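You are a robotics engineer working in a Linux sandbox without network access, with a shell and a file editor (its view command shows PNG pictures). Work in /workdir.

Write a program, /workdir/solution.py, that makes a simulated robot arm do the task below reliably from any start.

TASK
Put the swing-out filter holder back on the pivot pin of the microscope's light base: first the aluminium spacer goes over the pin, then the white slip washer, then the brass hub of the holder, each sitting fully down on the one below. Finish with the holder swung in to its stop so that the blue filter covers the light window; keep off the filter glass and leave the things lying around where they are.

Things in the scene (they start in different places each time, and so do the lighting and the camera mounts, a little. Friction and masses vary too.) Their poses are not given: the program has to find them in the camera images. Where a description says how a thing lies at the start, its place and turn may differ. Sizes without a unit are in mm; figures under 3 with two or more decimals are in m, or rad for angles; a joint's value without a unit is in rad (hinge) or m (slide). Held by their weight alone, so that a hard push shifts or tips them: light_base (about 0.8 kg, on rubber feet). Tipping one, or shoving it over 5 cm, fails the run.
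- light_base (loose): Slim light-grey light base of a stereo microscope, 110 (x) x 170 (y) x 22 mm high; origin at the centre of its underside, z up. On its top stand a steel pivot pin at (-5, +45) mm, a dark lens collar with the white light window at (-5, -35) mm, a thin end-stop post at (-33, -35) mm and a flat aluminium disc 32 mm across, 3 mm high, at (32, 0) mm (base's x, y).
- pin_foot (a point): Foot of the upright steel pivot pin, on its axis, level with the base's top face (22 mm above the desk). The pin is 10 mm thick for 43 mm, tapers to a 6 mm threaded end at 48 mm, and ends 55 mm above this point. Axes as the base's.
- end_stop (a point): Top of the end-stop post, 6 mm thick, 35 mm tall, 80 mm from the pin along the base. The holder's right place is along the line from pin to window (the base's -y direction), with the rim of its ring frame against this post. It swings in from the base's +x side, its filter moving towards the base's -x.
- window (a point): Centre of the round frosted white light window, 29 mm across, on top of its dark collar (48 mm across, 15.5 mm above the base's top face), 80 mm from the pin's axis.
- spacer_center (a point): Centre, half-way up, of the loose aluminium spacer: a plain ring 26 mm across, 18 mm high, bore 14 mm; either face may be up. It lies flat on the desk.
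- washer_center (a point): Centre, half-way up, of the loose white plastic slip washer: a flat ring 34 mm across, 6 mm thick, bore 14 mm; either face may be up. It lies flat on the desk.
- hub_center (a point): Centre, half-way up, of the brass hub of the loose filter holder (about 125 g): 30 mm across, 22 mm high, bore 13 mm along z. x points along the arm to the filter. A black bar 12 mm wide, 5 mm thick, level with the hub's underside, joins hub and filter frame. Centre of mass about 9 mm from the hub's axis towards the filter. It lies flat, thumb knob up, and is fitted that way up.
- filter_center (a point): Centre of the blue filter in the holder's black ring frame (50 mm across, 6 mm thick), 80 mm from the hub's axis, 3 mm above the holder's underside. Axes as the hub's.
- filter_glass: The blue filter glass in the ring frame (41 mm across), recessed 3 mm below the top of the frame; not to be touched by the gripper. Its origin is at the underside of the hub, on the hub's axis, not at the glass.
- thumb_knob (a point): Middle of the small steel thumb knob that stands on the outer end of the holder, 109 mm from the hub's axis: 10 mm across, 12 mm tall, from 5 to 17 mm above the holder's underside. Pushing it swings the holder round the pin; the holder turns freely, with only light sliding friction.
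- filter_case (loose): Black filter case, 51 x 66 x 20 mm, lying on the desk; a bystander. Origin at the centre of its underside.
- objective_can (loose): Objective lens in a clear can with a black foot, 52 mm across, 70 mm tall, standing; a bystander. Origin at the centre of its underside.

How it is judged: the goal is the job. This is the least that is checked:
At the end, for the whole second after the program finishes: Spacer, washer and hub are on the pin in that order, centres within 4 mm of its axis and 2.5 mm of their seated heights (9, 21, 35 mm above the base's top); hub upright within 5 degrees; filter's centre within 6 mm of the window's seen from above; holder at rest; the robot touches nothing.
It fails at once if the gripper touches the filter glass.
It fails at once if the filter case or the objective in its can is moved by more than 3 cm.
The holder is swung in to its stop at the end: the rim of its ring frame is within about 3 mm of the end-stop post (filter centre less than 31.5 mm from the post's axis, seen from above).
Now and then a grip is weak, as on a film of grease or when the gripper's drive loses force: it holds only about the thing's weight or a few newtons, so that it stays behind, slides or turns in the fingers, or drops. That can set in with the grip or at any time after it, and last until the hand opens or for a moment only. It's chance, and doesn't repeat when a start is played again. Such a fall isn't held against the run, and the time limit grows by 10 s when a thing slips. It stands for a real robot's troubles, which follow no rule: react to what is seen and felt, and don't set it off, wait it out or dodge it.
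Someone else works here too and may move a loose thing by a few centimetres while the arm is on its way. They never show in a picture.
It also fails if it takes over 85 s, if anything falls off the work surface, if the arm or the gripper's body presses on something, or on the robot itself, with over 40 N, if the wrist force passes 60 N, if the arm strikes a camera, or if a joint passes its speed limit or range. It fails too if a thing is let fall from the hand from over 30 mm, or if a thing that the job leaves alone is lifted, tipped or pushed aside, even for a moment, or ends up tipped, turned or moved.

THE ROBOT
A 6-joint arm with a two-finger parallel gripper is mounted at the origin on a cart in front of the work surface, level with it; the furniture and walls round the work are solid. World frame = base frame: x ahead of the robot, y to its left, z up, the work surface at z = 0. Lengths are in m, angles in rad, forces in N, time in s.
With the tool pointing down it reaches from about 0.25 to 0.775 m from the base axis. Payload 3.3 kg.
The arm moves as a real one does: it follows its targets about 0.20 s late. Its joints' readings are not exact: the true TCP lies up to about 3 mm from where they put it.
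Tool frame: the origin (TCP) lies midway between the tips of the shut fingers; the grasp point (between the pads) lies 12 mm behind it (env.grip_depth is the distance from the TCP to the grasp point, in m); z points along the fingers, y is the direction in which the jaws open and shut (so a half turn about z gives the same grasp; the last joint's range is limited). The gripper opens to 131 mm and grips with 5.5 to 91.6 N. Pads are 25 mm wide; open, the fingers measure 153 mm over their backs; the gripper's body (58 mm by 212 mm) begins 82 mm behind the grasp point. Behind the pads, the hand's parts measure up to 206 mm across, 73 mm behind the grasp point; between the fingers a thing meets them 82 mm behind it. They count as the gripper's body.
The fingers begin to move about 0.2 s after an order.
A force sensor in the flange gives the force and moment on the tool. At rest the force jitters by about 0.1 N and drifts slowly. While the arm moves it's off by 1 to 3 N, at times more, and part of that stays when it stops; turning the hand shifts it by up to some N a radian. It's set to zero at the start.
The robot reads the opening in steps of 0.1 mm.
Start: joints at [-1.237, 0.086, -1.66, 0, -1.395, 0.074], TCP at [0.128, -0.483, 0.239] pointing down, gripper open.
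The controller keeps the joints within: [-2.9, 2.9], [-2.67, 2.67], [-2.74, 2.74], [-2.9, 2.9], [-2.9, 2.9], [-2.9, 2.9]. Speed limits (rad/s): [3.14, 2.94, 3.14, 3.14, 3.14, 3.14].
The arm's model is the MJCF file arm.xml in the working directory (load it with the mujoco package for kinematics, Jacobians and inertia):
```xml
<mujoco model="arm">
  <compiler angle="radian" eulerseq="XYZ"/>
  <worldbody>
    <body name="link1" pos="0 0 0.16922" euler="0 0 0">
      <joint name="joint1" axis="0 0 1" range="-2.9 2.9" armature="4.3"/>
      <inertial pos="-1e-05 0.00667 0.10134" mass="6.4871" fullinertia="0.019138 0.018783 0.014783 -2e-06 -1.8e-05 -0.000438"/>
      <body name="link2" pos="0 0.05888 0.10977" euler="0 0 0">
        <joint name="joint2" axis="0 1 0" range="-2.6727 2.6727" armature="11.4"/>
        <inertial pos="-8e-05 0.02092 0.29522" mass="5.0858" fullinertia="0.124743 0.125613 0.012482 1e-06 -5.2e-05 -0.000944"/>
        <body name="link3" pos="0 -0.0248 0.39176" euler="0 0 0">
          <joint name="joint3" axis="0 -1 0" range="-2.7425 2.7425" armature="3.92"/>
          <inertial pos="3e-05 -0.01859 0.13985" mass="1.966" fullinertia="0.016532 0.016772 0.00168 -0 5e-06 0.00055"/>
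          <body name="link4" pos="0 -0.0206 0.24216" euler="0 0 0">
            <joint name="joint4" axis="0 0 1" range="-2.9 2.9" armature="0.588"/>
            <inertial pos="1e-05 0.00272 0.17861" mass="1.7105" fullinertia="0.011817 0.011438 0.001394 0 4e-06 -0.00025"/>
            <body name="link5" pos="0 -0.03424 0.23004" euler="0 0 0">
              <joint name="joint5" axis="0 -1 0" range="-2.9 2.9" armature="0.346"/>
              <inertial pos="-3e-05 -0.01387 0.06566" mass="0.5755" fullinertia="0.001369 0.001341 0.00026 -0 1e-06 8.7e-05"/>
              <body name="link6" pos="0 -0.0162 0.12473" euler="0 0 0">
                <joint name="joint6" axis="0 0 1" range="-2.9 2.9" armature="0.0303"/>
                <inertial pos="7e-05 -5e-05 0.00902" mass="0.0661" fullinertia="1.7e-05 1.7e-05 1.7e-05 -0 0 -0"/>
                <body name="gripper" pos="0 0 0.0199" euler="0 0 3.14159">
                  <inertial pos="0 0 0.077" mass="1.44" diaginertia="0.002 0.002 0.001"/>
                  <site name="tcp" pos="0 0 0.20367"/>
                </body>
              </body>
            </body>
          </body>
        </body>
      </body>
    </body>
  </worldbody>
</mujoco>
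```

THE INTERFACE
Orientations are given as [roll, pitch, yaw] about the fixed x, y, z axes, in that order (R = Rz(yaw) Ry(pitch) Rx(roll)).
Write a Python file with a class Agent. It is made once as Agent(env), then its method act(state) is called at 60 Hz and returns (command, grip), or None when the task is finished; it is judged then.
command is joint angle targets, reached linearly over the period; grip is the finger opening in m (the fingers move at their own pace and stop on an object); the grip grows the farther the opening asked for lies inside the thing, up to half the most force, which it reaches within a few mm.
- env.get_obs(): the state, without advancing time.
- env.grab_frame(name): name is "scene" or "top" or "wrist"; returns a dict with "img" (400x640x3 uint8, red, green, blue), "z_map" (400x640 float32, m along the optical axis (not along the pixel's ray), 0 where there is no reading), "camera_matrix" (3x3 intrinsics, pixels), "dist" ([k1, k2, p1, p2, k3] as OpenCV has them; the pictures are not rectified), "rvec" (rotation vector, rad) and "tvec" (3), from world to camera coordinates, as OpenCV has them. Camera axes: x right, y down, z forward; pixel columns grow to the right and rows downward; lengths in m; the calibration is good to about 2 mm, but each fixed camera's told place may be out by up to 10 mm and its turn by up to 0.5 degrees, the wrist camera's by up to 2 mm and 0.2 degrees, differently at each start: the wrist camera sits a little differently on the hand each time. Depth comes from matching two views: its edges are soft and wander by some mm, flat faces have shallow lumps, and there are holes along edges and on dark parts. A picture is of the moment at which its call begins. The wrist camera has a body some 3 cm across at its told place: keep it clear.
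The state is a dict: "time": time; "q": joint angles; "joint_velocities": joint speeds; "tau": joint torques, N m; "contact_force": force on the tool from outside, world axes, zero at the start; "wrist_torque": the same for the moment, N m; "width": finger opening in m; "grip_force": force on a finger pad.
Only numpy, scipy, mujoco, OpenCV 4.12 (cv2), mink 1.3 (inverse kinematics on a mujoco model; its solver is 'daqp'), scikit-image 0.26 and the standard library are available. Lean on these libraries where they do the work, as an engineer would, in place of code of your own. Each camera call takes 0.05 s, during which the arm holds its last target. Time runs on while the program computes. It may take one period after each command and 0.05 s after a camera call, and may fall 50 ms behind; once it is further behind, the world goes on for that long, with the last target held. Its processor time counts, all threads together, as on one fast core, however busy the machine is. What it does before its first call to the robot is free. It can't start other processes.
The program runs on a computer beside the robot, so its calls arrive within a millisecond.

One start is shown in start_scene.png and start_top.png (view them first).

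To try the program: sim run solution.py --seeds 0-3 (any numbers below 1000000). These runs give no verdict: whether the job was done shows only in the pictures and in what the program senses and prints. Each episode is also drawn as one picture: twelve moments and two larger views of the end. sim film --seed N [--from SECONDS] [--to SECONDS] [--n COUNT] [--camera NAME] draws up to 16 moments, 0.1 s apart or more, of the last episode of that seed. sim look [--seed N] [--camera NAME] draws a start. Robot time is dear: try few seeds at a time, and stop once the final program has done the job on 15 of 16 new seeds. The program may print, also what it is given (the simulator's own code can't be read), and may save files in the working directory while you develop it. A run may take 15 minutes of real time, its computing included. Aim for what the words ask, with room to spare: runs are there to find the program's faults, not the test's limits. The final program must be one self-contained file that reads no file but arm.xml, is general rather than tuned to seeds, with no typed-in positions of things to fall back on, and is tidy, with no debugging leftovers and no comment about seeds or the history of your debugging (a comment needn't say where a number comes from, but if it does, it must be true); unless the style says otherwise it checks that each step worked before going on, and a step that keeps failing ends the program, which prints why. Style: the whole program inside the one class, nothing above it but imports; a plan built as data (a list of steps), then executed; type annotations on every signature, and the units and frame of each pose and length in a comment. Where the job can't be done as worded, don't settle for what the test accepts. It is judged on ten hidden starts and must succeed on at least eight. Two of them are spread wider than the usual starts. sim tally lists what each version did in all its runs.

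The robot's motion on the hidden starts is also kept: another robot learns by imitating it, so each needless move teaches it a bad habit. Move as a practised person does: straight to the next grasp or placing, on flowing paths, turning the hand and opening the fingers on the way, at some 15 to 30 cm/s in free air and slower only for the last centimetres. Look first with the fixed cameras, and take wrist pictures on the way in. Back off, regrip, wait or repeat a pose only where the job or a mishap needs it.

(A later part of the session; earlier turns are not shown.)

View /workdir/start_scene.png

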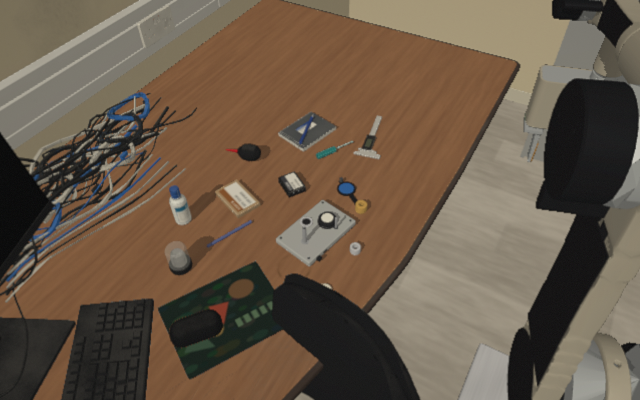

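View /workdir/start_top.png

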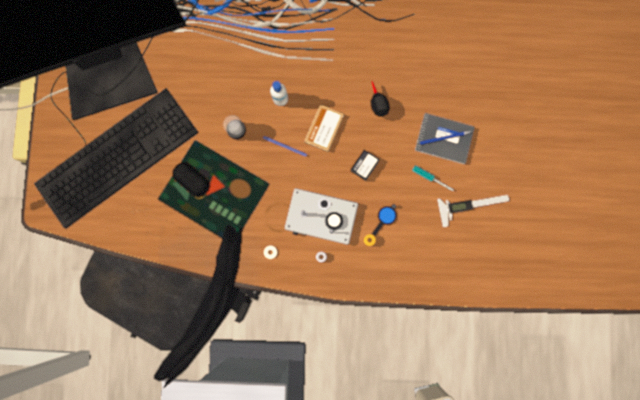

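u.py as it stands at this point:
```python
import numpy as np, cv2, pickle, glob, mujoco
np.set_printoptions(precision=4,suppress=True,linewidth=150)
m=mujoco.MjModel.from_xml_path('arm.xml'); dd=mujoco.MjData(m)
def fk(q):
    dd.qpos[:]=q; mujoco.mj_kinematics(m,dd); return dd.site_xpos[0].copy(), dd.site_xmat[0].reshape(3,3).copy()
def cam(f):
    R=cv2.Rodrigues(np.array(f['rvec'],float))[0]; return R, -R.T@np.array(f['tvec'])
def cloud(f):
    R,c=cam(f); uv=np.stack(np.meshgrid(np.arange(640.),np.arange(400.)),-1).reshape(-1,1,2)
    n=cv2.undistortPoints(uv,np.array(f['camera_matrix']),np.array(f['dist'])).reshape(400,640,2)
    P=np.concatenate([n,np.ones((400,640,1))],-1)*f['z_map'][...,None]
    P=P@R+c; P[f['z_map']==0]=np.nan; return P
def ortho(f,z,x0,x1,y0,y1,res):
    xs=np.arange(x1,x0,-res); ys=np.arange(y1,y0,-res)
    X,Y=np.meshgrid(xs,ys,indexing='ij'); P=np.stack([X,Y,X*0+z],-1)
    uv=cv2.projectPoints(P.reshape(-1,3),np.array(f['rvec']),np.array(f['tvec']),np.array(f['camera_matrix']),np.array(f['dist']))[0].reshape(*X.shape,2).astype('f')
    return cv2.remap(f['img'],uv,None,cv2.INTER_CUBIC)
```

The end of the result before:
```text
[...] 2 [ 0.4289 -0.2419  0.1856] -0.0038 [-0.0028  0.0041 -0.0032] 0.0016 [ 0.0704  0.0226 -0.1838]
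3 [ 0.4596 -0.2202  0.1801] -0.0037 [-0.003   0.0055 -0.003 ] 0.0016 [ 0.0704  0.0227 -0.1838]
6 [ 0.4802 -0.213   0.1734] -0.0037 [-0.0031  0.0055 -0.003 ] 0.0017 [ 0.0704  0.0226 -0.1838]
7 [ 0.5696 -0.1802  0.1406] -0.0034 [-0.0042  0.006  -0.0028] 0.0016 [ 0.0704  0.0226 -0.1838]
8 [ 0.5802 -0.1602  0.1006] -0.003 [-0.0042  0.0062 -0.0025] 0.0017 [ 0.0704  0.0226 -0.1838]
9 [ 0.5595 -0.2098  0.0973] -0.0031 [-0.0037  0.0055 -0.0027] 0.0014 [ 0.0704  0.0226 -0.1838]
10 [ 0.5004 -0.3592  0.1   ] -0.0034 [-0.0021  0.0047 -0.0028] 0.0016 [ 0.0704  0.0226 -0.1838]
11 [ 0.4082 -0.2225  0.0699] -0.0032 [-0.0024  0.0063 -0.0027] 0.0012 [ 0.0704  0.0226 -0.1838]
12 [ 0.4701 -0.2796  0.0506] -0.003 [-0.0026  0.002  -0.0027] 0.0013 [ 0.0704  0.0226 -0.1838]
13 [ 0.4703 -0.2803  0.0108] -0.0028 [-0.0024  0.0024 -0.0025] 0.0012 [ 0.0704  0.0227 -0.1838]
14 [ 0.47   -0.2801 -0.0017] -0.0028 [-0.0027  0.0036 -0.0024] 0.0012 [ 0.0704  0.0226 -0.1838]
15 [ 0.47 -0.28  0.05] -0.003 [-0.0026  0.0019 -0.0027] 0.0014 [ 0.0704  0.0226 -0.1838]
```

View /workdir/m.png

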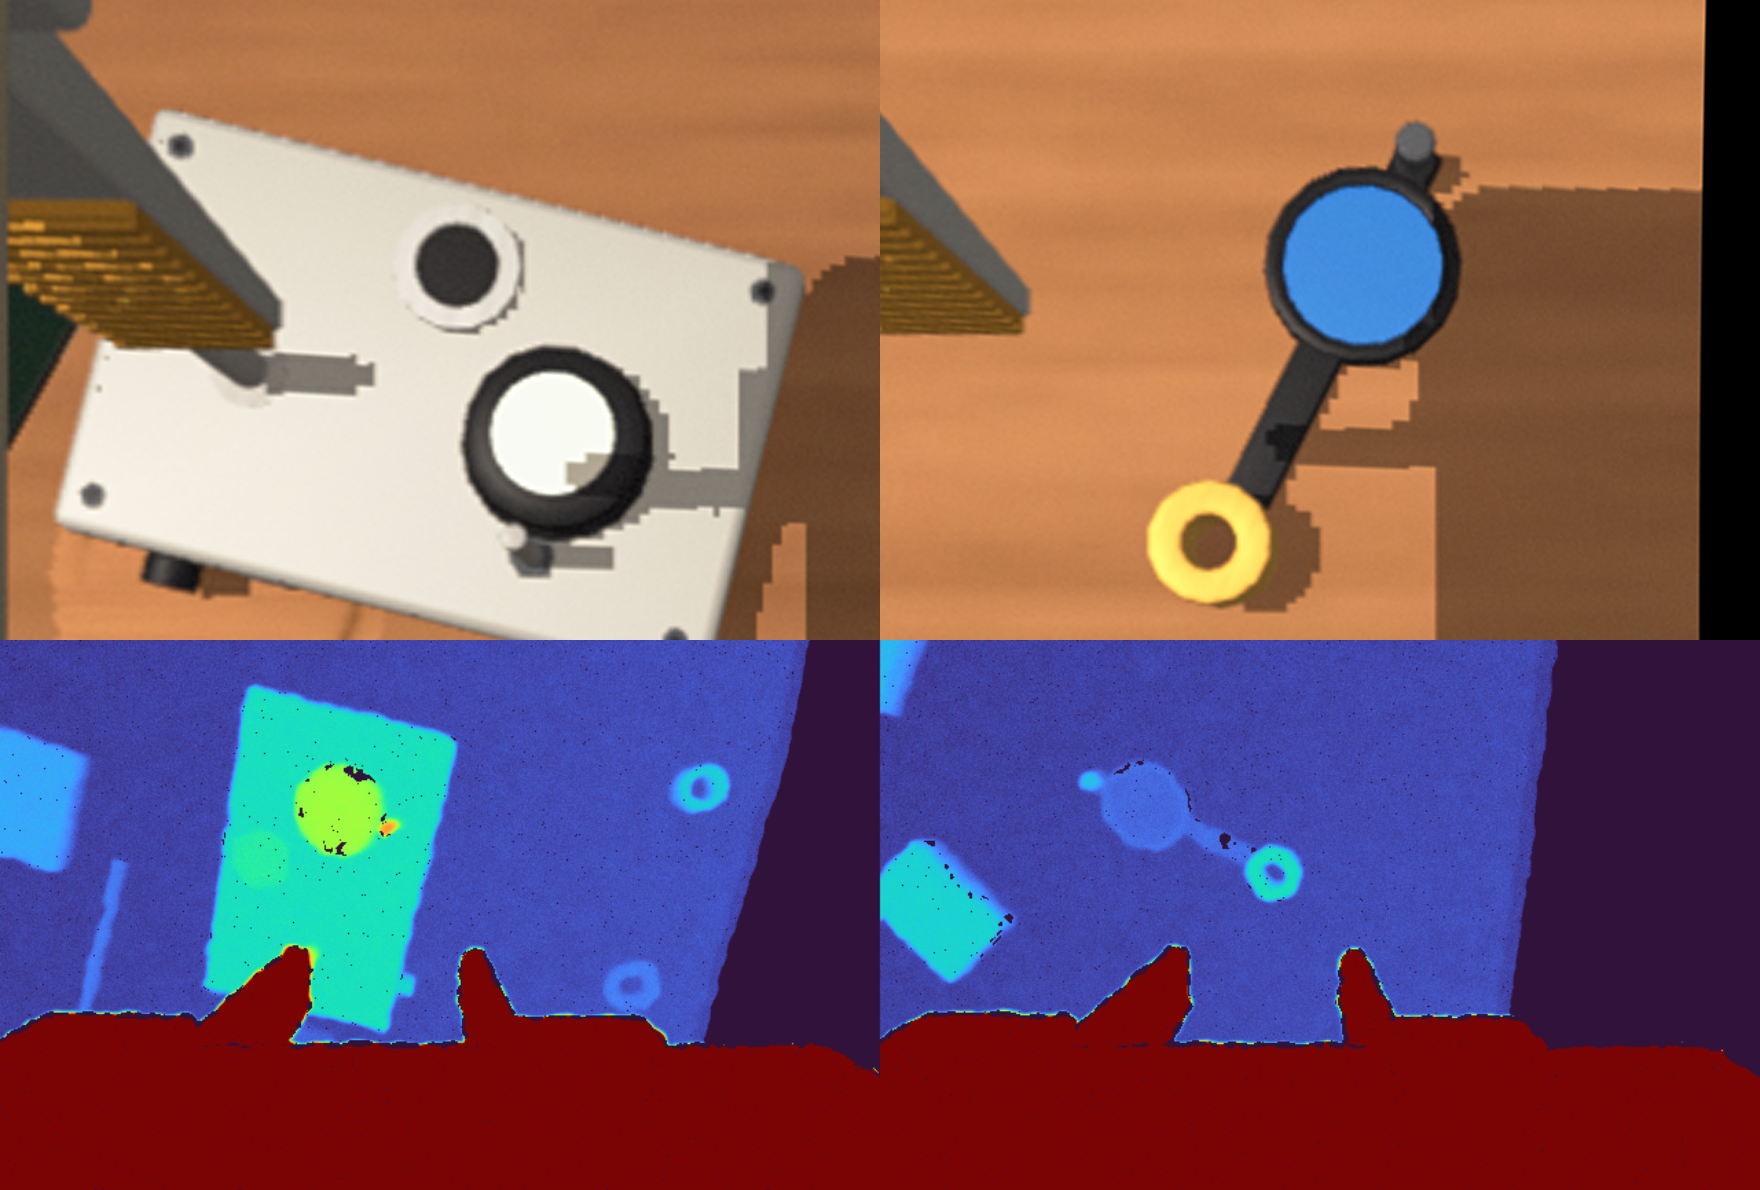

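```bash
cd /workdir; cat > solution.py <<'E'
"""Stack spacer, washer and filter holder on the light base's pin, and swing the holder in.

Units are m, rad, N and s. A *pose* is a 4x4 matrix from a thing's own frame (origin at the centre
of its underside, z up) to the world frame, unless said otherwise. A *hand pose* is [x, y, z, yaw]
of the TCP in the world frame, with the fingers pointing down.
"""
from collections import Counter, deque
from dataclasses import dataclass
from typing import Any, Generator

import cv2
import mink
import mujoco
import numpy as np
from scipy.spatial.transform import Rotation


class Agent:
    Motion = Generator[None, None, Any]  # yields once per control period

    class Mishap(Exception):
        """A step did not work; the message says why."""

    @dataclass(frozen=True)
    class Step:
        action: str  # name of the method that carries it out
        thing: str

    @dataclass(frozen=True)
    class Part:
        radius: float  # m, where it is gripped
        height: float  # m
        tips: float  # m, fingertips above the part's underside in the grasp
        seat: float  # m, underside above the base's top face when fitted

    @dataclass(frozen=True)
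    class Shape:
        """What the cameras see of a thing, in its own frame."""
        edges: np.ndarray  # m, points on brightness edges
        normals: np.ndarray  # unit vectors across the edges, towards the brighter side
        weights: np.ndarray  # how sharply each edge point is defined, 0..1
        faces: np.ndarray  # m, points on flat faces, for the depth map
        channel: int  # colour channel that shows the edges best
        round: bool  # looks the same at any yaw

    @dataclass(frozen=True)
    class Picture:
        colour: np.ndarray  # RGB, float
        depth: np.ndarray  # m along the optical axis, 0 where unknown
        matrix: np.ndarray  # intrinsics, px
        dist: np.ndarray
        view: np.ndarray  # 4x4, world frame to camera frame
        tool: np.ndarray  # 4x4, tool frame to world frame, when it was taken

    PARTS = {"spacer": Part(0.013, 0.018, 0.003, 0.0),
             "washer": Part(0.017, 0.006, 0.001, 0.018),
             "holder": Part(0.015, 0.022, 0.004, 0.024)}

    # Base frame, m.
    BASE_TOP = 0.022
    PIN_FOOT = np.array([-0.005, 0.045, BASE_TOP])
    PIN_LENGTH = 0.055
    WINDOW = np.array([-0.005, -0.035, BASE_TOP + 0.0155])
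    STOP_POST = np.array([-0.033, -0.035, BASE_TOP + 0.035])
    # Holder frame, m.
    FILTER = np.array([0.080, 0.0, 0.003])
    STOP_DISTANCE = 0.028  # m, filter's centre to the post's axis when the rim touches
    SWUNG_OUT = 0.20  # rad short of the stop at which the holder goes on the pin

    PERIOD = 1 / 60  # s
    EXPOSURE = 0.05  # s that a camera call takes
    LOOK_EVERY = 0.25  # s between wrist pictures on the way in
    SPEED = 0.22  # m/s, mean speed in free air
    TURN_SPEED = 1.0  # rad/s, mean
    JAW_ROOM = 0.018  # m, opening beyond a part's diameter
    SQUEEZE = 0.002  # m, opening asked for inside a part's diameter
    TOUCH = 3.5  # N, rise in upward force that counts as contact
    TRIES = 4  # failures of one step that end the program

    def __init__(self, env: Any) -> None:
        self.env = env
        self.arm = mink.Configuration(mujoco.MjModel.from_xml_path("arm.xml"))
        self.sensed_arm = mink.Configuration(self.arm.model)
        self.tcp_task = mink.FrameTask("tcp", "site", position_cost=1.0, orientation_cost=1.0)
        self.shapes = self._make_shapes()
        self.poses: dict[str, np.ndarray] = {}
        self.held = np.eye(4)  # the gripped part's pose in the tool frame
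        self.tall = np.empty((0, 3))  # m, world: points on whatever could meet the gripper's body
        self.forces: deque[float] = deque(maxlen=24)  # N, recent upward force on the tool
        self.clock = 0.0  # s, time along the commanded path
        self.lead = 0.0  # s by which the next target runs ahead of the clock
        self.last_look = -np.inf  # s, on the clock
        self.strokes: list[tuple[float, float, np.ndarray]] = []  # start, duration, hand pose change

        self._sense(env.get_obs())
        self.arm.update(self.state["q"])
        self.goal = self.hand.copy()  # hand pose at which all the strokes end
        self.opening = self.state["width"]  # m
        self.routine = self._execute(self._make_plan())

    def act(self, state: dict[str, Any]) -> tuple[np.ndarray, float] | None:
        self._sense(state)
        self.lead = 0.0
        try:
            next(self.routine)
        except StopIteration:
            return None
        self.clock += self.PERIOD
        return self._joints(self._path(self.clock + self.lead)), self.opening

    # ---------------------------------------------------------------- plan

    def _make_plan(self) -> list[Step]:
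        plan = [self.Step("survey", "base")]
        for name in self.PARTS:
            plan += [self.Step("pick", name), self.Step("carry", name), self.Step("seat", name)]
            plan.append(self.Step("swing" if name == "holder" else "release", name))
        return plan + [self.Step("withdraw", "holder")]

    def _execute(self, plan: list[Step]) -> Motion:
        """Run the steps in turn; after a mishap, find the part again and go on from there."""
        failures: Counter = Counter()
        index, astray = 0, False
        while index < len(plan):
            step = plan[index]
            try:
                if astray:
                    fitted = yield from self._recover(step.thing)
                    own = [i for i, other in enumerate(plan) if other.thing == step.thing]
                    index, astray = own[3 if fitted else 0], False
                else:
                    yield from getattr(self, "_" + step.action)(step.thing)
                    index += 1
            except self.Mishap as mishap:
                failures[step] += 1
                print(f"{self.state['time']:.1f} s: {step.action} {step.thing}: {mishap}")
                if failures[step] >= self.TRIES:
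                    print(f"Giving up: '{step.action} {step.thing}' keeps failing.")
                    return
                astray = step.thing in self.PARTS
        print(f"{self.state['time']:.1f} s: done.")

    # ---------------------------------------------------------------- steps

    def _survey(self, _: str) -> Motion:
        """Find everything roughly in the top camera."""
        picture = yield from self._photograph("top")
        points = self._cloud(picture, 2)
        self.tall = points[(points[:, 2] > 0.06) & (points[:, 0] > 0.25)
                           & (np.linalg.norm(points[:, :2], axis=1) < 0.9)]
        for name in self.shapes:
            pose = self._search_desk(picture, name)
            if pose is None:
                raise self.Mishap(f"the {name} is not to be seen")
            self.poses[name] = pose

    def _pick(self, name: str) -> Motion:
        """Go to a part, following it in the wrist camera, and grip it."""
        part = self.PARTS[name]
        self.opening = 2 * part.radius + self.JAW_ROOM
        hover = np.array([0, 0, part.height + 0.015, 0])  # m above the grasp
        grasp = self._grasp_pose(name, np.empty((0, 3)))
        self._travel(grasp + hover, leave=self._pin_tip() + 0.004, arrive=0.065)

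        seen = -np.inf  # s, when the part was last seen where it was expected
        around = np.empty((0, 3))  # m, world: what lies round the part
        while self._remaining() > 0.25 or self.clock - seen > 0.05 or self._offset() > 0.012:
            if self._offset() < 0.16 and self._look_due():
                picture = yield from self._photograph("wrist")
                shift = self._track(picture, name)
                if shift is not None:
                    points = self._cloud(picture, 3, nearest=0.2)
                    points = points[self._distance(points, self.poses[name][:3, 3]) < 0.06]
                    around = points if shift > 0.004 else np.vstack([around, points])
                    self._rest_on_support(name, points)
                    grasp = self._grasp_pose(name, around, grasp[3])
                    self._steer(grasp + hover)
                    seen = self.clock
                elif not self.strokes:
                    raise self.Mishap("it is not where it was")
            yield
        yield from self._grip(name, grasp)

    def _carry(self, name: str) -> Motion:
        """Bring the part over the pin, watching both the base and the part in the hand."""
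        target = self._over_pin(name)
        self._travel(target, leave=self.hand[2] + 0.02, arrive=target[2])
        seen = -np.inf  # s, when the base was last seen
        while self._remaining() > 0.05 or self.clock - seen > 0.3 or self._offset() > 0.004:
            self._check_grip(name)
            if self._look_due():
                picture = yield from self._photograph("wrist")
                self._watch_held(picture, name)
                if self._offset() < 0.16 and self._track(picture, "base") is not None:
                    seen = self.clock
                    self._steer(self._over_pin(name, self.goal[3]))
                elif not self.strokes:
                    raise self.Mishap("the base is not where it was")
            yield

    def _seat(self, name: str) -> Motion:
        """Lower the part down the pin until it sits on the one below."""
        seated = self._hand_for(self._seat_pose(name), self.goal[3])
        felt = yield from self._lower(seated[2] - 0.001, 0.05, name)
        short = self.hand[2] - seated[2]
        if felt and short > 0.02:
            raise self.Mishap(f"it stuck {short * 1000:.0f} mm above its seat")

    def _release(self, name: str) -> Motion:
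        """Let go, and check on the way up that the part stays down on its seat."""
        yield from self._let_go(name)
        self._stroke_to(z=self._pin_tip() + 0.02, duration=0.6)
        yield from self._wait(0.2)
        picture = yield from self._photograph("wrist")
        if not self._is_fitted(picture, name):
            raise self.Mishap("it does not sit on the pin")

    def _swing(self, name: str) -> Motion:
        """Turn the holder by its hub until its rim meets the stop, let go and check."""
        if self.state["grip_force"] < 1.0:
            yield from self._grip(name, self._grasp_pose(name, np.empty((0, 3))))
        angle = self._stop_gap(self.tool @ self.held) / self.FILTER[0]
        moment = self.state["wrist_torque"][2]
        self._stroke_to(yaw=self.goal[3] - angle + 0.01, duration=0.7)
        self._stroke_to(yaw=self.goal[3] - 0.04, duration=0.7, delay=0.45)
        while self.strokes or np.abs(self.state["joint_velocities"]).max() > 0.02:
            if self.state["wrist_torque"][2] - moment > 0.06:
                self._halt(self.hand[[3]], [3])
                break
            yield
        yield from self._let_go(name)
        self.poses[name] = self.tool @ self.held
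        picture = yield from self._photograph("wrist")
        if not self._is_fitted(picture, name):
            raise self.Mishap("it does not sit on the pin")
        gap = self._stop_gap(self.poses[name])
        if gap > 0.0018:
            raise self.Mishap(f"its rim is {gap * 1000:.1f} mm from the stop")

    def _withdraw(self, name: str) -> Motion:
        """Lift the hand clear, and take a last look at the holder."""
        self._stroke_to(z=self._pin_tip() + 0.04, duration=0.6)
        yield from self._wait(0.75)
        picture = yield from self._photograph("wrist")
        if not self._is_fitted(picture, name):
            raise self.Mishap("it does not sit on the pin")
        gap = self._stop_gap(self.poses[name])
        off = self._distance(self._apply(self.poses[name], self.FILTER),
                             self._apply(self.poses["base"], self.WINDOW))
        print(f"Rim {gap * 1000:.1f} mm from the stop, filter {off * 1000:.1f} mm from the window's centre.")
        if gap > 0.0025 or off > 0.005:
            raise self.Mishap("it is not at its stop")

    def _recover(self, name: str) -> Motion:
        """Free the hand and find the part again; returns whether it is on its seat."""
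        self._halt(self._path(self.clock), [0, 1, 2, 3])
        raise self.Mishap("todo")
        yield

    # ---------------------------------------------------------------- handling

    def _grip(self, name: str, grasp: np.ndarray) -> Motion:
        """Go down to the hand pose `grasp`, shut the fingers and see how the part sits in them."""
        part = self.PARTS[name]
        self._steer(np.r_[grasp[:2], self.goal[2], grasp[3]])
        felt = yield from self._lower(grasp[2], 0.07)
        if felt:
            if self.hand[2] > grasp[2] + 0.003:
                raise self.Mishap("the fingers came down on something")
            self._stroke_to(z=self.hand[2] + 0.0007, duration=0.1)
        self.opening = 2 * part.radius - self.SQUEEZE
        deadline = self.clock + 0.9
        while self.clock < deadline and not self._holding(name):
            yield
        self._check_grip(name)
        picture = yield from self._photograph("wrist")
        pose = self._refine(picture, name, self.poses[name], [0.01, 0.01, 1e-5, 1e-4, 1e-4, 0.1])
        if pose is None:
            raise self.Mishap("it does not sit properly in the fingers")
        self.poses[name] = pose
        self.held = np.linalg.inv(picture.tool) @ pose

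    def _holding(self, name: str) -> bool:
        diameter = 2 * self.PARTS[name].radius
        return abs(self.state["width"] - diameter) < 0.002 and self.state["grip_force"] > 2.0

    def _check_grip(self, name: str) -> None:
        if self.state["width"] < self.opening + 0.0007 and self.state["grip_force"] < 0.3:
            raise self.Mishap("the fingers are empty")

    def _watch_held(self, picture: Picture, name: str) -> None:
        """Follow the part in the hand."""
        pose = self._refine(picture, name, picture.tool @ self.held, [1e-4, 1e-4, 0.01, 0.01, 0.01, 0.1])
        self.seen_held = pose

    def _let_go(self, name: str) -> Motion:
        self.opening = 2 * self.PARTS[name].radius + self.JAW_ROOM
        deadline = self.clock + 0.6
        while self.clock < deadline and self.state["width"] < self.opening - self.JAW_ROOM + 0.002:
            yield

    def _lower(self, z: float, speed: float, holding: str | None = None) -> Motion:
        """Go down to world height z, slowly at the end; returns whether contact stopped it."""
        duration = 0.25 + max(self.goal[2] - z, 0) / speed
        self._stroke_to(z=z + 0.003, duration=duration)
        self._stroke_to(z=z, duration=0.5, delay=duration - 0.3)
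        while self.strokes or (self.hand[2] > z + 0.001 and self.clock < self.last_stroke + 0.4):
            recent = np.array(self.forces)
            if recent[-2:].mean() - np.median(recent[:-6]) > self.TOUCH:
                self._halt(self.hand[[2]], [2])
                return True
            if holding:
                self._check_grip(holding)
            yield
        return False

    # ---------------------------------------------------------------- where the hand should go

    def _pin_tip(self) -> float:
        """World height of the pin's tip."""
        return self.poses["base"][2, 3] + self.BASE_TOP + self.PIN_LENGTH

    def _seat_pose(self, name: str, lift: float = 0.0) -> np.ndarray:
        """Pose of a part on the pin's axis, `lift` m above its seat and turned short of the stop."""
        place = self.PIN_FOOT + [0, 0, self.PARTS[name].seat + lift]
        return self.poses["base"] @ self._pose(place, self.SWUNG_OUT - np.pi / 2)

    def _stop_gap(self, holder: np.ndarray) -> float:
        """Gap in m between the stop post and the rim of a holder with this pose."""
        post = self._apply(self.poses["base"], self.STOP_POST)
        return float(self._distance(self._apply(holder, self.FILTER), post)) - self.STOP_DISTANCE

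    def _hand_for(self, pose: np.ndarray, yaw: float) -> np.ndarray:
        """Hand pose with this yaw that brings the held part to the place of `pose`."""
        turn = self._tool_pose(np.array([0, 0, 0, yaw]))
        return np.r_[pose[:3, 3] - self._apply(turn, self.held[:3, 3]), yaw]

    def _over_pin(self, name: str, yaw: float | None = None) -> np.ndarray:
        """Hand pose that holds the part just over the pin's tip; `yaw` is an earlier choice."""
        above = self._seat_pose(name, self.PIN_LENGTH - self.PARTS[name].seat + 0.010)
        seat = self._seat_pose(name)[:3, 3]
        if not self.shapes[name].round:
            yaw = self._reachable(self._yaw(above @ np.linalg.inv(self.held)), seat)
        elif yaw is None:
            yaw = self._clearest(name, seat, self.goal[3], 0.8, np.empty((0, 3)))
        return self._hand_for(above, yaw)

    def _grasp_pose(self, name: str, around: np.ndarray, yaw: float | None = None) -> np.ndarray:
        """Hand pose for gripping a part; `around` is world points near it, `yaw` an earlier choice."""
        place = self.poses[name][:3, 3] + [0, 0, self.PARTS[name].tips]
        if self.shapes[name].round:  # camera on the window's side, as it will be at the pin
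            best, span = self._yaw(self.poses["base"]) - np.pi / 2, 1.5
        else:  # jaws across the bar
            best, span = self._yaw(self.poses[name]), 0.5
        return np.r_[place, self._clearest(name, place, best, span, around, yaw)]

    def _clearest(self, name: str, place: np.ndarray, best: float, span: float,
                  around: np.ndarray, earlier: float | None = None) -> float:
        """The yaw within `span` of `best` that leaves fingers and body room with the TCP at `place`."""
        radius = self.PARTS[name].radius
        best = self._reachable(best, place)
        yaws = best + np.linspace(-span, span, 21)
        if earlier is not None and self.shapes[name].round:
            yaws = np.r_[yaws, earlier]
        cost = np.abs(yaws - best) - 0.3 * (yaws == earlier)
        cost[np.abs(yaws - np.arctan2(place[1], place[0])) > 2.7] = np.inf  # last joint's range
        tall = self.tall[(self.tall[:, 2] > place[2] + 0.07) & (self._distance(self.tall, place) < 0.15)]
        low = around[(around[:, 2] > place[2] + 0.002) & (self._distance(around, place) > radius + 0.005)]
        # Points to avoid, half sizes of the hand's footprint (tool x, y) with a margin, cost per m.
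        for points, half, price in ((tall, [0.029 + 0.035, 0.106 + 0.035], 60),
                                    (low, [0.016, radius + self.JAW_ROOM / 2 + 0.015], 400)):
            if len(points) > 5:
                flat = (points[:, 0] - place[0] + 1j * (points[:, 1] - place[1])) * np.exp(-1j * yaws[:, None])
                inside = np.minimum(half[0] - np.abs(flat.real), half[1] - np.abs(flat.imag))
                cost += price * np.clip(np.partition(inside, -5, axis=1)[:, -5], 0, None)
        return float(yaws[np.argmin(cost)])

    @staticmethod
    def _reachable(yaw: float, place: np.ndarray) -> float:
        """The same yaw, in the turn that keeps the last joint nearest its middle at world `place`."""
        bearing = np.arctan2(place[1], place[0])
        return bearing + (yaw - bearing + np.pi) % (2 * np.pi) - np.pi

    # ---------------------------------------------------------------- motion
    # The commanded path is a sum of smooth strokes, which overlap so that it has no corners.

    def _sense(self, state: dict[str, Any]) -> None:
        self.state = state
        self.sensed_arm.update(state["q"])
        self.tool = self.sensed_arm.get_transform_frame_to_world("tcp", "site").as_matrix()
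        self.hand = np.r_[self.tool[:3, 3], self._reachable(self._yaw(self.tool), self.tool[:3, 3])]
        self.forces.append(state["contact_force"][2])

    def _joints(self, hand: np.ndarray) -> np.ndarray:
        self.tcp_task.set_target(mink.SE3.from_matrix(self._tool_pose(hand)))
        for _ in range(2):
            self.arm.integrate_inplace(mink.solve_ik(self.arm, [self.tcp_task], 1.0, "daqp", 1e-6), 1.0)
        return self.arm.q

    def _path(self, time: float) -> np.ndarray:
        """The commanded hand pose at a time on the clock."""
        self.strokes = [stroke for stroke in self.strokes if stroke[0] + stroke[1] > self.clock]
        hand = self.goal.copy()
        for start, duration, change in self.strokes:
            hand -= change * (1 + np.cos(np.pi * np.clip((time - start) / duration, 0, 1))) / 2
        return hand

    def _stroke(self, change: np.ndarray, duration: float, delay: float = 0.0) -> None:
        self.strokes.append((self.clock + delay, duration, change))
        self.goal = self.goal + change
        self.last_stroke = self.clock + self._remaining()

    def _stroke_to(self, duration: float, delay: float = 0.0,
                   z: float | None = None, yaw: float | None = None) -> None:
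        """Add a stroke to a world height or a yaw."""
        change = [0, 0, 0 if z is None else z - self.goal[2], 0 if yaw is None else yaw - self.goal[3]]
        self._stroke(np.array(change), duration, delay)

    def _duration(self, change: np.ndarray) -> float:
        return 0.25 + max(np.linalg.norm(change[:3]) / self.SPEED, abs(change[3]) / self.TURN_SPEED)

    def _travel(self, target: np.ndarray, leave: float, arrive: float) -> None:
        """Arc to a hand pose, moving sideways only above world heights `leave` and `arrive`."""
        def time_to(part: float, whole: float, duration: float) -> float:
            return duration * np.arccos(1 - 2 * np.clip(part / max(whole, 1e-6), 0, 1)) / np.pi

        across = (target - self.goal) * [1, 1, 0, 1]
        length, crossing = np.linalg.norm(across[:2]), self._duration(across)
        top = max(self.goal[2], target[2], min(leave, self._pin_tip() + 0.004) + 0.012)
        if top > self.goal[2] + 0.001:
            self._stroke_to(z=top, duration=self._duration(np.array([0, 0, top - self.goal[2], 0])))
        start = 0.0
        while self._path(self.clock + start)[2] < min(leave, top - 0.001):
            start += self.PERIOD
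        start = max(start - time_to(0.002, length, crossing), 0.0)
        self._stroke(across, crossing, start)
        drop = top - target[2]
        if drop > 0:
            falling = 0.3 + drop / 0.14
            near = start + time_to(length - 0.012, length, crossing)
            low = time_to(top - arrive, drop, falling)
            falling += max(near - low - start - 0.5 * crossing, 0) if top > arrive + 0.06 else 0
            self._stroke_to(z=target[2], duration=falling,
                            delay=max(near - time_to(top - arrive, drop, falling), 0.0))

    def _steer(self, target: np.ndarray) -> None:
        """Bend the path under way towards a corrected hand pose."""
        change = target - self.goal
        self._stroke(change, max(self._duration(1.5 * change) - 0.05, 0.6 * self._remaining()))

    def _halt(self, values: np.ndarray, axes: list[int]) -> None:
        """Drop all strokes and stay put, with these entries of the hand pose set to `values`."""
        self.goal = self._path(self.clock)
        self.goal[axes] = values
        self.strokes = []

    def _remaining(self) -> float:
        """Seconds until the commanded path ends."""
        return max([start + duration - self.clock for start, duration, _ in self.strokes], default=0.0)

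    def _offset(self) -> float:
        """Level distance in m from the TCP to the end of the path."""
        return float(self._distance(self.hand, self.goal))

    def _wait(self, seconds: float) -> Motion:
        end = self.clock + seconds
        while self.clock < end:
            yield

    # ---------------------------------------------------------------- seeing

    def _look_due(self) -> bool:
        return self.clock - self.last_look >= self.LOOK_EVERY

    def _photograph(self, camera: str) -> Motion:
        """Take a Picture. The target held meanwhile is the one for the middle of that time."""
        self.lead = self.EXPOSURE / 2
        yield
        frame, tool = self.env.grab_frame(camera), self.tool
        self.clock += self.EXPOSURE
        self.last_look = self.clock
        view = np.eye(4)
        view[:3, :3] = Rotation.from_rotvec(np.ravel(frame["rvec"])).as_matrix()
        view[:3, 3] = np.ravel(frame["tvec"])
        return self.Picture(frame["img"].astype(np.float32), frame["z_map"],
                            np.array(frame["camera_matrix"], float), np.array(frame["dist"], float), view, tool)

    def _make_shapes(self) -> dict[str, Shape]:
        """Edges and faces of the four things; m, each in its own frame."""
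        def circle(centre: Any, radius: float, count: int, outwards: int = 0, weight: float = 1.0) -> np.ndarray:
            angles = np.linspace(0, 2 * np.pi, count, endpoint=False)
            out = np.c_[np.cos(angles), np.sin(angles), np.zeros(count)]
            return np.c_[centre + radius * out, outwards * out, np.full(count, weight)]

        def line(start: Any, end: Any, count: int, normal: Any, weight: float) -> np.ndarray:
            return np.c_[np.linspace(start, end, count), np.tile([*normal, 0, weight], (count, 1))]

        def shape(edges: list[np.ndarray], faces: list[np.ndarray], channel: int, is_round: bool) -> Any:
            rows = np.vstack(edges)
            return self.Shape(rows[:, :3], rows[:, 3:6], rows[:, 6], np.vstack(faces)[:, :3], channel, is_round)

        def ring(name: str, bore: float) -> tuple[list[np.ndarray], list[np.ndarray]]:
            part = self.PARTS[name]
            top = [0, 0, part.height]
            return ([circle(top, part.radius, 40, -1), circle(top, bore, 20, 1)],
                    [circle(top, (part.radius + bore) / 2, 24)])

        top, rim = self.BASE_TOP, self.BASE_TOP - 0.002
        base = [circle(self.WINDOW, 0.0145, 32, -1), circle([0.032, 0, top + 0.003], 0.010, 28, 1),
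                circle(self.WINDOW - [0, 0, 0.010], 0.024, 24, 1, 0.05)]
        flats = []
        for side in (-1, 1):
            base += [circle([side * 0.045, end * 0.075, top], 0.003, 8, 1) for end in (-1, 1)]
            base += [line([side * 0.055, -0.075, rim], [side * 0.055, 0.075, rim], 22, [-side, 0], 0.1),
                     line([-0.045, side * 0.085, rim], [0.045, side * 0.085, rim], 14, [0, -side], 0.1)]
            flats += [circle([side * 0.034, y, top], 0.008, 10) for y in (-0.067, 0.032, 0.06)]
        hub, hub_top = ring("holder", 0.0065)
        holder = hub + [circle(self.FILTER, 0.0205, 40, -1), circle(self.FILTER + [0, 0, 0.002], 0.025, 20, 1, 0.1)]
        holder += [line([0.025, side * 0.006, 0.004], [0.05, side * 0.006, 0.004], 6, [0, side], 0.1)
                   for side in (-1, 1)]
        return {"base": shape(base, flats, 2, False),
                "spacer": shape(*ring("spacer", 0.007), 2, True),
                "washer": shape(*ring("washer", 0.007), 2, True),
                "holder": shape(holder, hub_top + [circle(self.FILTER, 0.011, 24)], 1, False)}

    def _project(self, picture: Picture, points: np.ndarray) -> tuple[np.ndarray, np.ndarray, np.ndarray]:
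        """Pixels, depths (m) and d(pixel)/d(point) of world points."""
        local = self._apply(picture.view, points)
        pixels, slopes = cv2.projectPoints(local, np.zeros(3), np.zeros(3), picture.matrix, picture.dist)
        return pixels[:, 0], local[:, 2], slopes[:, 3:6].reshape(-1, 2, 3) @ picture.view[:3, :3]

    @staticmethod
    def _sample(image: np.ndarray, pixels: np.ndarray, smooth: bool = True) -> np.ndarray:
        grid = pixels.reshape(len(pixels), -1, 2).astype(np.float32)
        values = cv2.remap(image, grid, None, cv2.INTER_LINEAR if smooth else cv2.INTER_NEAREST)
        return values.reshape(pixels.shape[:-1] + image.shape[2:])

    def _cloud(self, picture: Picture, stride: int, nearest: float = 0.0) -> np.ndarray:
        """World points of every `stride`-th pixel, leaving out what is within `nearest` m of the camera."""
        close = cv2.dilate(((picture.depth > 0) & (picture.depth < nearest)).astype(np.uint8), np.ones((13, 13)))
        rows, columns = np.nonzero(((picture.depth > 0) & (close == 0))[::stride, ::stride])
        pixels = np.c_[columns, rows] * stride
        rays = cv2.undistortPoints(pixels[:, None].astype(float), picture.matrix, picture.dist)[:, 0]
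        local = np.c_[rays, np.ones(len(rays))] * picture.depth[pixels[:, 1], pixels[:, 0], None]
        return self._apply(np.linalg.inv(picture.view), local)

    def _refine(self, picture: Picture, name: str, guess: np.ndarray, freedom: list[float]) -> np.ndarray | None:
        """Fit a thing's pose to edges and depth, or None if it isn't there.

        `freedom` is how far the guess may be out: shifts (m) along and turns (rad) about the world axes.
        """
        pose, match = self._fit(picture, name, guess, freedom)
        return pose if match > (0.7 if self.shapes[name].round else 0.6) else None

    def _fit(self, picture: Picture, name: str, guess: np.ndarray, freedom: list[float]) -> tuple[np.ndarray, float]:
        """Robust Gauss-Newton fit; returns the pose and the share of edge points in view that match."""
        shape, pose, total = self.shapes[name], guess.copy(), np.zeros(6)
        image = np.ascontiguousarray(picture.colour[..., shape.channel])
        prior = 1 / np.square(freedom)
        if shape.round:
            prior[5] = 1e8
        for reach in (6.0, 3.0, 2.0, 2.0):  # px searched to either side of each edge
            points = self._apply(pose, shape.edges)
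            pixels, depths, slopes = self._project(picture, points)
            along = np.einsum("nij,nj->ni", slopes, np.cross([0, 0, 1], shape.normals) @ pose[:3, :3].T)
            across = np.c_[-along[:, 1], along[:, 0]] / np.linalg.norm(along, axis=1, keepdims=True)
            found = self._sample(picture.depth, pixels, smooth=False)
            in_view = (np.all((pixels > 3) & (pixels < np.array(image.shape[::-1]) - 4), axis=1)
                       & ((found == 0) | (found > depths * 0.95)))
            if in_view.mean() < 0.45:
                return pose, 0.0
            offsets = np.arange(-reach - 1, reach + 1.1, 0.5)
            profiles = self._sample(image, pixels[:, None] + offsets[:, None] * across[:, None])
            rises = profiles[:, 2:] - profiles[:, :-2]
            offsets, rows = offsets[1:-1], np.arange(len(pixels))
            peak = np.argmax(rises[:, 1:-1] * (1 - 0.5 * (offsets[1:-1] / reach) ** 2), axis=1) + 1
            before, rise, after = (rises[rows, peak + k] for k in (-1, 0, 1))
            errors = offsets[peak] + 0.5 * np.clip((after - before) / np.maximum(4 * rise - 2 * before - 2 * after, 1e-6), -1, 1)
            sharp = in_view & (rise > 0.04 * profiles[rows, peak + 1] + 2)
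            jacobian = self._twist(np.einsum("ni,nij->nj", across, slopes), points - pose[:3, 3])
            noise, trust = np.full(len(errors), 0.35), shape.weights * sharp

            points = self._apply(pose, shape.faces)
            pixels, depths, _ = self._project(picture, points)
            found = self._sample(picture.depth, pixels, smooth=False)
            rows_z = self._twist(np.tile(picture.view[2, :3], (len(points), 1)), points - pose[:3, 3])
            jacobian, errors = np.vstack([jacobian, rows_z]), np.r_[errors, found - depths]
            noise, trust = np.r_[noise, 0.008 * depths], np.r_[trust, np.abs(found - depths) < 0.04 * depths]

            step = np.zeros(6)
            for slack in (reach, reach / 2, 1.0, 1.0):
                weights = trust / noise ** 2 / (1 + ((errors - jacobian @ step) / (1.5 * slack * noise)) ** 2)
                step = np.linalg.solve(jacobian.T @ (weights[:, None] * jacobian) + np.diag(prior),
                                       jacobian.T @ (weights * errors) - prior * total)
            total += step
            pose[:3, :3] = Rotation.from_rotvec(step[3:]).as_matrix() @ pose[:3, :3]
            pose[:3, 3] += step[:3]
        misses = np.abs(errors - jacobian @ step)[:len(sharp)]
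        return pose, float(np.average(sharp & (misses < 0.8), weights=in_view * np.sqrt(shape.weights)))

    @staticmethod
    def _twist(gradients: np.ndarray, levers: np.ndarray) -> np.ndarray:
        """Jacobian rows for a shift and turn of a thing, from gradients by the place of its points."""
        return np.c_[gradients, np.cross(levers, gradients)]

    def _search(self, picture: Picture, name: str, guess: np.ndarray, reach: float, turn: float,
                cell: float) -> np.ndarray | None:
        """Find a thing lying flat at the height of `guess`, within `reach` m and `turn` rad of it.

        Its edges are correlated with the picture as seen from straight above, `cell` m to a pixel.
        """
        shape = self.shapes[name]
        level = guess[2, 3] + np.median(shape.edges[:, 2])
        margin = int(np.linalg.norm(shape.edges[:, :2], axis=1).max() / cell) + 4
        half = int(reach / cell) + margin
        corner = guess[:2, 3] - half * cell
        to_camera = picture.view[:3] @ np.array([[cell, 0, corner[0]], [0, cell, corner[1]], [0, 0, level], [0, 0, 1]])
        grid, _ = cv2.initUndistortRectifyMap(picture.matrix, picture.dist, np.linalg.inv(to_camera),
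                                              np.eye(3), (2 * half + 1,) * 2, cv2.CV_32FC2)
        plan = cv2.remap(picture.colour[..., shape.channel], grid, None, cv2.INTER_LINEAR,
                         borderMode=cv2.BORDER_REPLICATE)
        plan = cv2.GaussianBlur(np.log(plan + 20), (0, 0), 0.9)
        slopes = np.dstack(np.gradient(plan)[::-1])
        slopes /= np.linalg.norm(slopes, axis=2, keepdims=True) + 0.03
        rows, columns = np.indices(plan.shape)
        found = cv2.remap(picture.depth, grid, None, cv2.INTER_NEAREST)
        expected = to_camera[2, 0] * columns + to_camera[2, 1] * rows + to_camera[2, 2]
        slopes[(found > 0) & (np.abs(found - expected) > 0.05)] = 0  # far above or below the thing

        candidates = []
        count = 0 if shape.round else int(np.ceil(turn * margin / 3))
        for yaw in self._yaw(guess) + np.linspace(-turn, turn, 2 * count + 1) * (count > 0):
            pose = self._pose(guess[:3, 3], yaw)
            eye, points = np.linalg.inv(picture.view)[:3, 3], self._apply(pose, shape.edges)
            points = eye + (points - eye) * (level - eye[2]) / (points[:, 2:] - eye[2])
            cells = np.clip(np.rint((points - pose[:3, 3])[:, :2] / cell).astype(int) + margin, 0, 2 * margin)
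            template = np.zeros((2 * margin + 1, 2 * margin + 1, 2), np.float32)
            np.add.at(template, (cells[:, 1], cells[:, 0]), shape.normals @ pose[:2, :3].T / len(cells))
            scores = cv2.matchTemplate(slopes, template, cv2.TM_CCORR)
            for _ in range(3 if shape.round else 1):
                _, score, _, spot = cv2.minMaxLoc(scores)
                cv2.circle(scores, spot, 4, -1, -1)
                candidates.append((score, self._pose(np.r_[corner + (np.array(spot) + margin) * cell, guess[2, 3]], yaw)))
        candidates.sort(key=lambda candidate: -candidate[0])
        for _, pose in candidates[:3]:
            pose = self._refine(picture, name, pose, [0.02, 0.02, 0.003, 0.004, 0.004, 0.2])
            if pose is not None and self._has_colour(picture, name, pose):
                return pose
        return None

    def _has_colour(self, picture: Picture, name: str, pose: np.ndarray) -> bool:
        """Tell the grey and white things from wood and brass."""
        pixels = self._project(picture, self._apply(pose, self.shapes[name].faces))[0]
        red, _, blue = np.median(self._sample(picture.colour, pixels), axis=0)
        return name == "holder" or blue > 0.6 * red

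    def _search_desk(self, picture: Picture, name: str) -> np.ndarray | None:
        """Search the desk within the arm's reach, under a fixed camera."""
        eye = np.linalg.inv(picture.view)[:3, 3]
        cell = 0.002 if self.shapes[name].round else 0.004
        return self._search(picture, name, self._pose([eye[0], eye[1], 0], 0), 0.36, np.pi, cell)

    def _track(self, picture: Picture, name: str) -> float | None:
        """Update a resting thing's pose; returns how far off it was in m, or None if it isn't seen."""
        known = self.poses[name]
        pose = self._refine(picture, name, known, [0.02, 0.02, 0.003, 0.004, 0.004, 0.2])
        if pose is None:
            cell = 0.0015 if self.shapes[name].round else 0.003
            pose = self._search(picture, name, known, 0.065, 0.5, cell)
        if pose is None:
            return None
        self.poses[name] = pose
        return float(self._distance(pose[:3, 3], known[:3, 3]))

    def _rest_on_support(self, name: str, points: np.ndarray) -> None:
        """Take a part's height from the surface round it (world points), which depth shows best."""
        pose = self.poses[name]
        beside = points[(self._distance(points, pose[:3, 3]) > self.PARTS[name].radius + 0.006)
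                        & (np.abs(points[:, 2] - pose[2, 3]) < 0.004)]
        if len(beside) > 50:
            pose[2, 3] = np.median(beside[:, 2])

    def _is_fitted(self, picture: Picture, name: str) -> bool:
        """Whether the part is on the pin at its seated height."""
        self._track(picture, "base")
        seat = self._seat_pose(name)
        if not self.shapes[name].round:
            if self._track(picture, name) is None:
                return False
            return bool(np.linalg.norm(self.poses[name][:3, 3] - seat[:3, 3]) < 0.003)
        pixels, depths, _ = self._project(picture, self._apply(seat, self.shapes[name].faces))
        found = self._sample(picture.depth, pixels, smooth=False)
        self.fit_errors = (found - depths)[found > 0]
        return bool(np.mean(np.abs(found - depths) < 0.003) > 0.3)

    # ---------------------------------------------------------------- geometry

    @staticmethod
    def _pose(place: Any, yaw: float) -> np.ndarray:
        pose = np.eye(4)
        pose[:2, :2] = [[np.cos(yaw), -np.sin(yaw)], [np.sin(yaw), np.cos(yaw)]]
        pose[:3, 3] = place
        return pose

    def _tool_pose(self, hand: np.ndarray) -> np.ndarray:
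        """Tool frame to world frame, for a hand pose."""
        return self._pose(hand[:3], hand[3]) @ np.diag([1.0, -1.0, -1.0, 1.0])

    @staticmethod
    def _yaw(pose: np.ndarray) -> float:
        return float(np.arctan2(pose[1, 0], pose[0, 0]))

    @staticmethod
    def _apply(pose: np.ndarray, points: np.ndarray) -> np.ndarray:
        return points @ pose[:3, :3].T + pose[:3, 3]

    @staticmethod
    def _distance(points: np.ndarray, place: np.ndarray) -> np.ndarray:
        """Distance in m as seen from above."""
        return np.linalg.norm(points[..., :2] - place[:2], axis=-1)
E
cat > off.py <<'E'
from u import *
import time, solution
cv2.setNumThreads(1)
class Env:
    def __init__(s,obs): s.obs=obs
    def get_obs(s): return s.obs
    def grab_frame(s,n): return s.f
def pic(a,f,obs):
    a.env.f=f; a._sense(obs); g=a._photograph('x'); next(g)
    try: next(g)
    except StopIteration as e: return e.value
def show(a,p):
    if p is None: return 'None'
    from scipy.spatial.transform import Rotation as Ro
    return f"{(p[:3,3]*1000).round(1)} {Ro.from_matrix(p[:3,:3]).as_euler('xyz',degrees=True).round(2)}"
def mk(obs): return solution.Agent(Env(obs))
E
cat > t1.py <<'E'
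from off import *
for fn in sorted(glob.glob('data/start*')):
    d=pickle.load(open(fn,'rb')); a=mk(d['obs']); P=pic(a,d['top'],d['obs'])
    for n in a.shapes:
        t=time.process_time(); p=a._search_desk(P,n); t=time.process_time()-t
        print(n,show(a,p),round(t,3),p is not None and round(a._fit(P,n,p,[.01]*6)[1],2))
fr,log=pickle.load(open('data/survey.pkl','rb'))
P=pic(a,fr[0],fr[0]['obs'])
for n in a.shapes:
    a.poses[n]=a._search_desk(P,n); print(n,show(a,a.poses[n]))
    for i,f in enumerate(fr):
        if f['n']!='wrist': continue
        Q=pic(a,f,f['obs']); t=time.process_time(); s=a._track(Q,n); t=time.process_time()-t
        print('  ',i,s is not None and show(a,a.poses[n]),round(t,3),round(a._fit(Q,n,a.poses[n],[.01]*6)[1],2), (a._seat_pose('spacer',.055)[:3,3]*1000).round(1) if n=='base' else '')
E
OMP_NUM_THREADS=1 python3 t1.py
```

```text
base [ 632.7 -187.6    7.7] [  0.03  -0.01 -14.16] 0.324 0.94
spacer [ 411.5 -222.3   -1. ] [0. 0. 0.] 0.036 0.93
washer [ 451.6 -113.8    2.4] [ 0.02 -0.   -0.  ] 0.033 0.97
holder [ 514.1 -386.5   -0.1] [  0.02  -0.16 -27.06] 0.353 0.96
base [ 574.7 -249.3    0.2] [-0.06  0.02  3.08] 0.298 0.86
spacer [ 480.7 -314.6   -7.3] [-0.  0.  0.] 0.031 1.0
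washer [ 452.2 -131.3   -0.4] [0.01 0.   0.  ] 0.03 0.83
holder [ 462.3 -401.5   -0.2] [  0.    -0.07 -80.59] 0.308 0.95
base [ 594.8 -222.1   -7. ] [-0.02 -0.01 -8.66] 0.318 0.97
spacer [ 463.6 -162.8  -12.4] [ 0.01 -0.   -0.  ] 0.026 0.87
washer [ 470.5 -277.9   -7.4] [ 0. -0.  0.] 0.025 0.95
holder [ 503.9 -344.2  -11.2] [  0.01   0.03 -43.99] 0.344 0.99
base [ 616.2 -215.6    8.4] [ -0.02   0.01 -17.04] 0.34 0.91
spacer [ 440.5 -304.5    0.2] [-0.  0. -0.] 0.033 0.8
washer [ 511.1 -105.1    5.6] [ 0.01 -0.01 -0.  ] 0.032 0.88
holder [ 457.8 -396.8    3.9] [  0.04  -0.08 -34.41] 0.376 0.99
base [ 549.  -220.5    2.9] [ 0.01  0.02 -4.03] 0.314 1.0
spacer [ 442.3 -181.5   -1.9] [ 0.01 -0.   -0.  ] 0.032 0.9
washer [ 446.5 -354.3    2. ] [-0. -0.  0.] 0.031 0.97
holder [ 500.6 -386.3   -0.3] [ -0.02  -0.12 -81.59] 0.345 0.99
base [ 603.5 -184.4   -0.4] [ -0.06  -0.03 -14.78] 0.315 0.94
spacer [ 419.7 -268.7   -7.6] [-0.  0. -0.] 0.032 0.87
washer [ 435.7 -173.3    1.4] [ 0.01 -0.    0.  ] 0.032 0.78
holder [ 511.7 -326.6   -4.1] [  0.01  -0.02 -38.45] 0.377 0.99
base [ 638.2 -240.9   -4. ] [ -0.05   0.03 -14.59] 0.279 0.91
spacer [ 518.7 -150.    -9.1] [ 0.01 -0.01 -0.  ] 0.025 0.9
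washer [ 514.2 -224.4   -3.8] [ 0.   -0.01 -0.  ] 0.029 0.85
holder [ 448.3 -400.1   -7.3] [  0.02  -0.04 -51.88] 0.286 0.99
base [ 597.1 -256.3   -0.9] [ 0.03 -0.02 12.07] 0.28 0.99
spacer [ 406.2 -207.   -10.2] [0. 0. 0.] 0.03 0.98
washer [ 474.8 -271.5   -1.8] [-0. -0.  0.] 0.028 1.0
holder [ 463.2 -373.3   -6.3] [  0.    -0.13 -87.25] 0.333 0.99
base [ 632.8 -187.6    6.7] [  0.06  -0.01 -14.16]
   1 [ 623.  -185.3   -2.5] [  0.26   0.02 -14.05] 0.04 0.87 [ 629.  -140.7   74.7]
   2 [ 622.5 -185.7   -2.6] [  0.37   0.04 -13.94] 0.005 0.89 [ 628.4 -141.3   74.7]
   3 [ 622.1 -186.1   -2.7] [  0.32   0.05 -13.92] 0.005 0.87 [ 628.  -141.7   74.6]
   6 [ 622.6 -186.1   -2.9] [  0.27   0.11 -14.05] 0.005 0.88 [ 628.7 -141.6   74.3]
   7 [ 621.8 -186.7   -2.3] [  0.2    0.04 -13.96] 0.005 0.91 [ 627.8 -142.1   74.9]
   8 [ 621.9 -187.    -2.2] [  0.16   0.03 -14.01] 0.005 0.88 [ 628.  -142.3   75. ]
   9 [ 621.7 -187.6   -2.2] [  0.21  -0.03 -14.04] 0.004 0.83 [ 627.7 -143.    74.9]
   10 False 0.032 0.0 [ 627.7 -143.    74.9]
   11 False 0.032 0.0 [ 627.7 -143.    74.9]
   12 False 0.044 0.0 [ 627.7 -143.    74.9]
   13 False 0.032 0.0 [ 627.7 -143.    74.9]
   14 False 0.032 0.0 [ 627.7 -143.    74.9]
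   15 False 0.044 0.0 [ 627.7 -143.    74.9]
spacer [ 411.5 -222.4   -0.9] [0. 0. 0.]
   1 [ 402.2 -218.9   -7.2] [-0.11  0.04 -0.  ] 0.004 1.0 
   2 [ 417.7 -229.5   -5.5] [-0.1   0.01 -0.  ] 0.012 1.0 
   3 [ 417.  -230.5   -4.6] [-0.16 -0.01 -0.  ] 0.004 0.97 
   6 [ 417.4 -230.5   -4.4] [-0.23 -0.06  0.  ] 0.004 1.0 
   7 [ 416.2 -231.2   -4.2] [-0.25 -0.26  0.  ] 0.004 0.98 
   8 [ 416.5 -231.6   -3.5] [-0.24 -0.53 -0.  ] 0.004 0.88 
   9 [ 416.2 -231.9   -4. ] [-0.32 -0.77  0.  ] 0.003 1.0 
   10 False 0.013 0.0 
   11 [ 417.6 -230.9   -3.7] [-0.46 -0.7   0.  ] 0.004 0.78 
   12 False 0.016 0.0 
   13 False 0.017 0.0 
   14 False 0.016 0.0 
   15 False 0.013 0.0 
washer [ 451.6 -113.9    3.3] [ 0.02 -0.   -0.  ]
   1 False 0.017 0.0 
   2 [ 440.7 -112.    -3.4] [-0.03  0.01 -0.  ] 0.013 0.92 
   3 [ 440.1 -112.7   -3.7] [-0.22  0.02 -0.  ] 0.004 1.0 
   6 [ 440.4 -112.7   -3.6] [-0.38  0.01 -0.  ] 0.004 1.0 
   7 [ 439.6 -113.2   -3.4] [-0.54 -0.16  0.  ] 0.004 0.98 
   8 [ 439.5 -113.5   -3.2] [-0.77 -0.38  0.  ] 0.004 0.93 
   9 False 0.015 0.0 
   10 False 0.006 0.0 
   11 False 0.016 0.0 
   12 False 0.006 0.0 
   13 False 0.006 0.0 
   14 False 0.006 0.0 
   15 False 0.006 0.0 
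holder [ 514.1 -386.4    0. ] [  0.02  -0.15 -27.04]
   1 [ 504.3 -383.8   -4.5] [ -0.05  -0.28 -26.6 ] 0.044 0.79 
   2 [ 504.2 -384.7   -5.2] [  0.02  -0.45 -27.11] 0.004 0.68 
   3 False 0.038 0.0 
   6 False 0.037 0.0 
   7 False 0.038 0.0 
   8 False 0.036 0.0 
   9 False 0.037 0.0 
   10 [ 503.6 -384.5   -4.2] [ -0.24  -0.33 -26.65] 0.005 0.72 
   11 False 0.038 0.0 
   12 False 0.052 0.47 
   13 False 0.039 0.39 
   14 False 0.039 0.0 
   15 False 0.054 0.42
```

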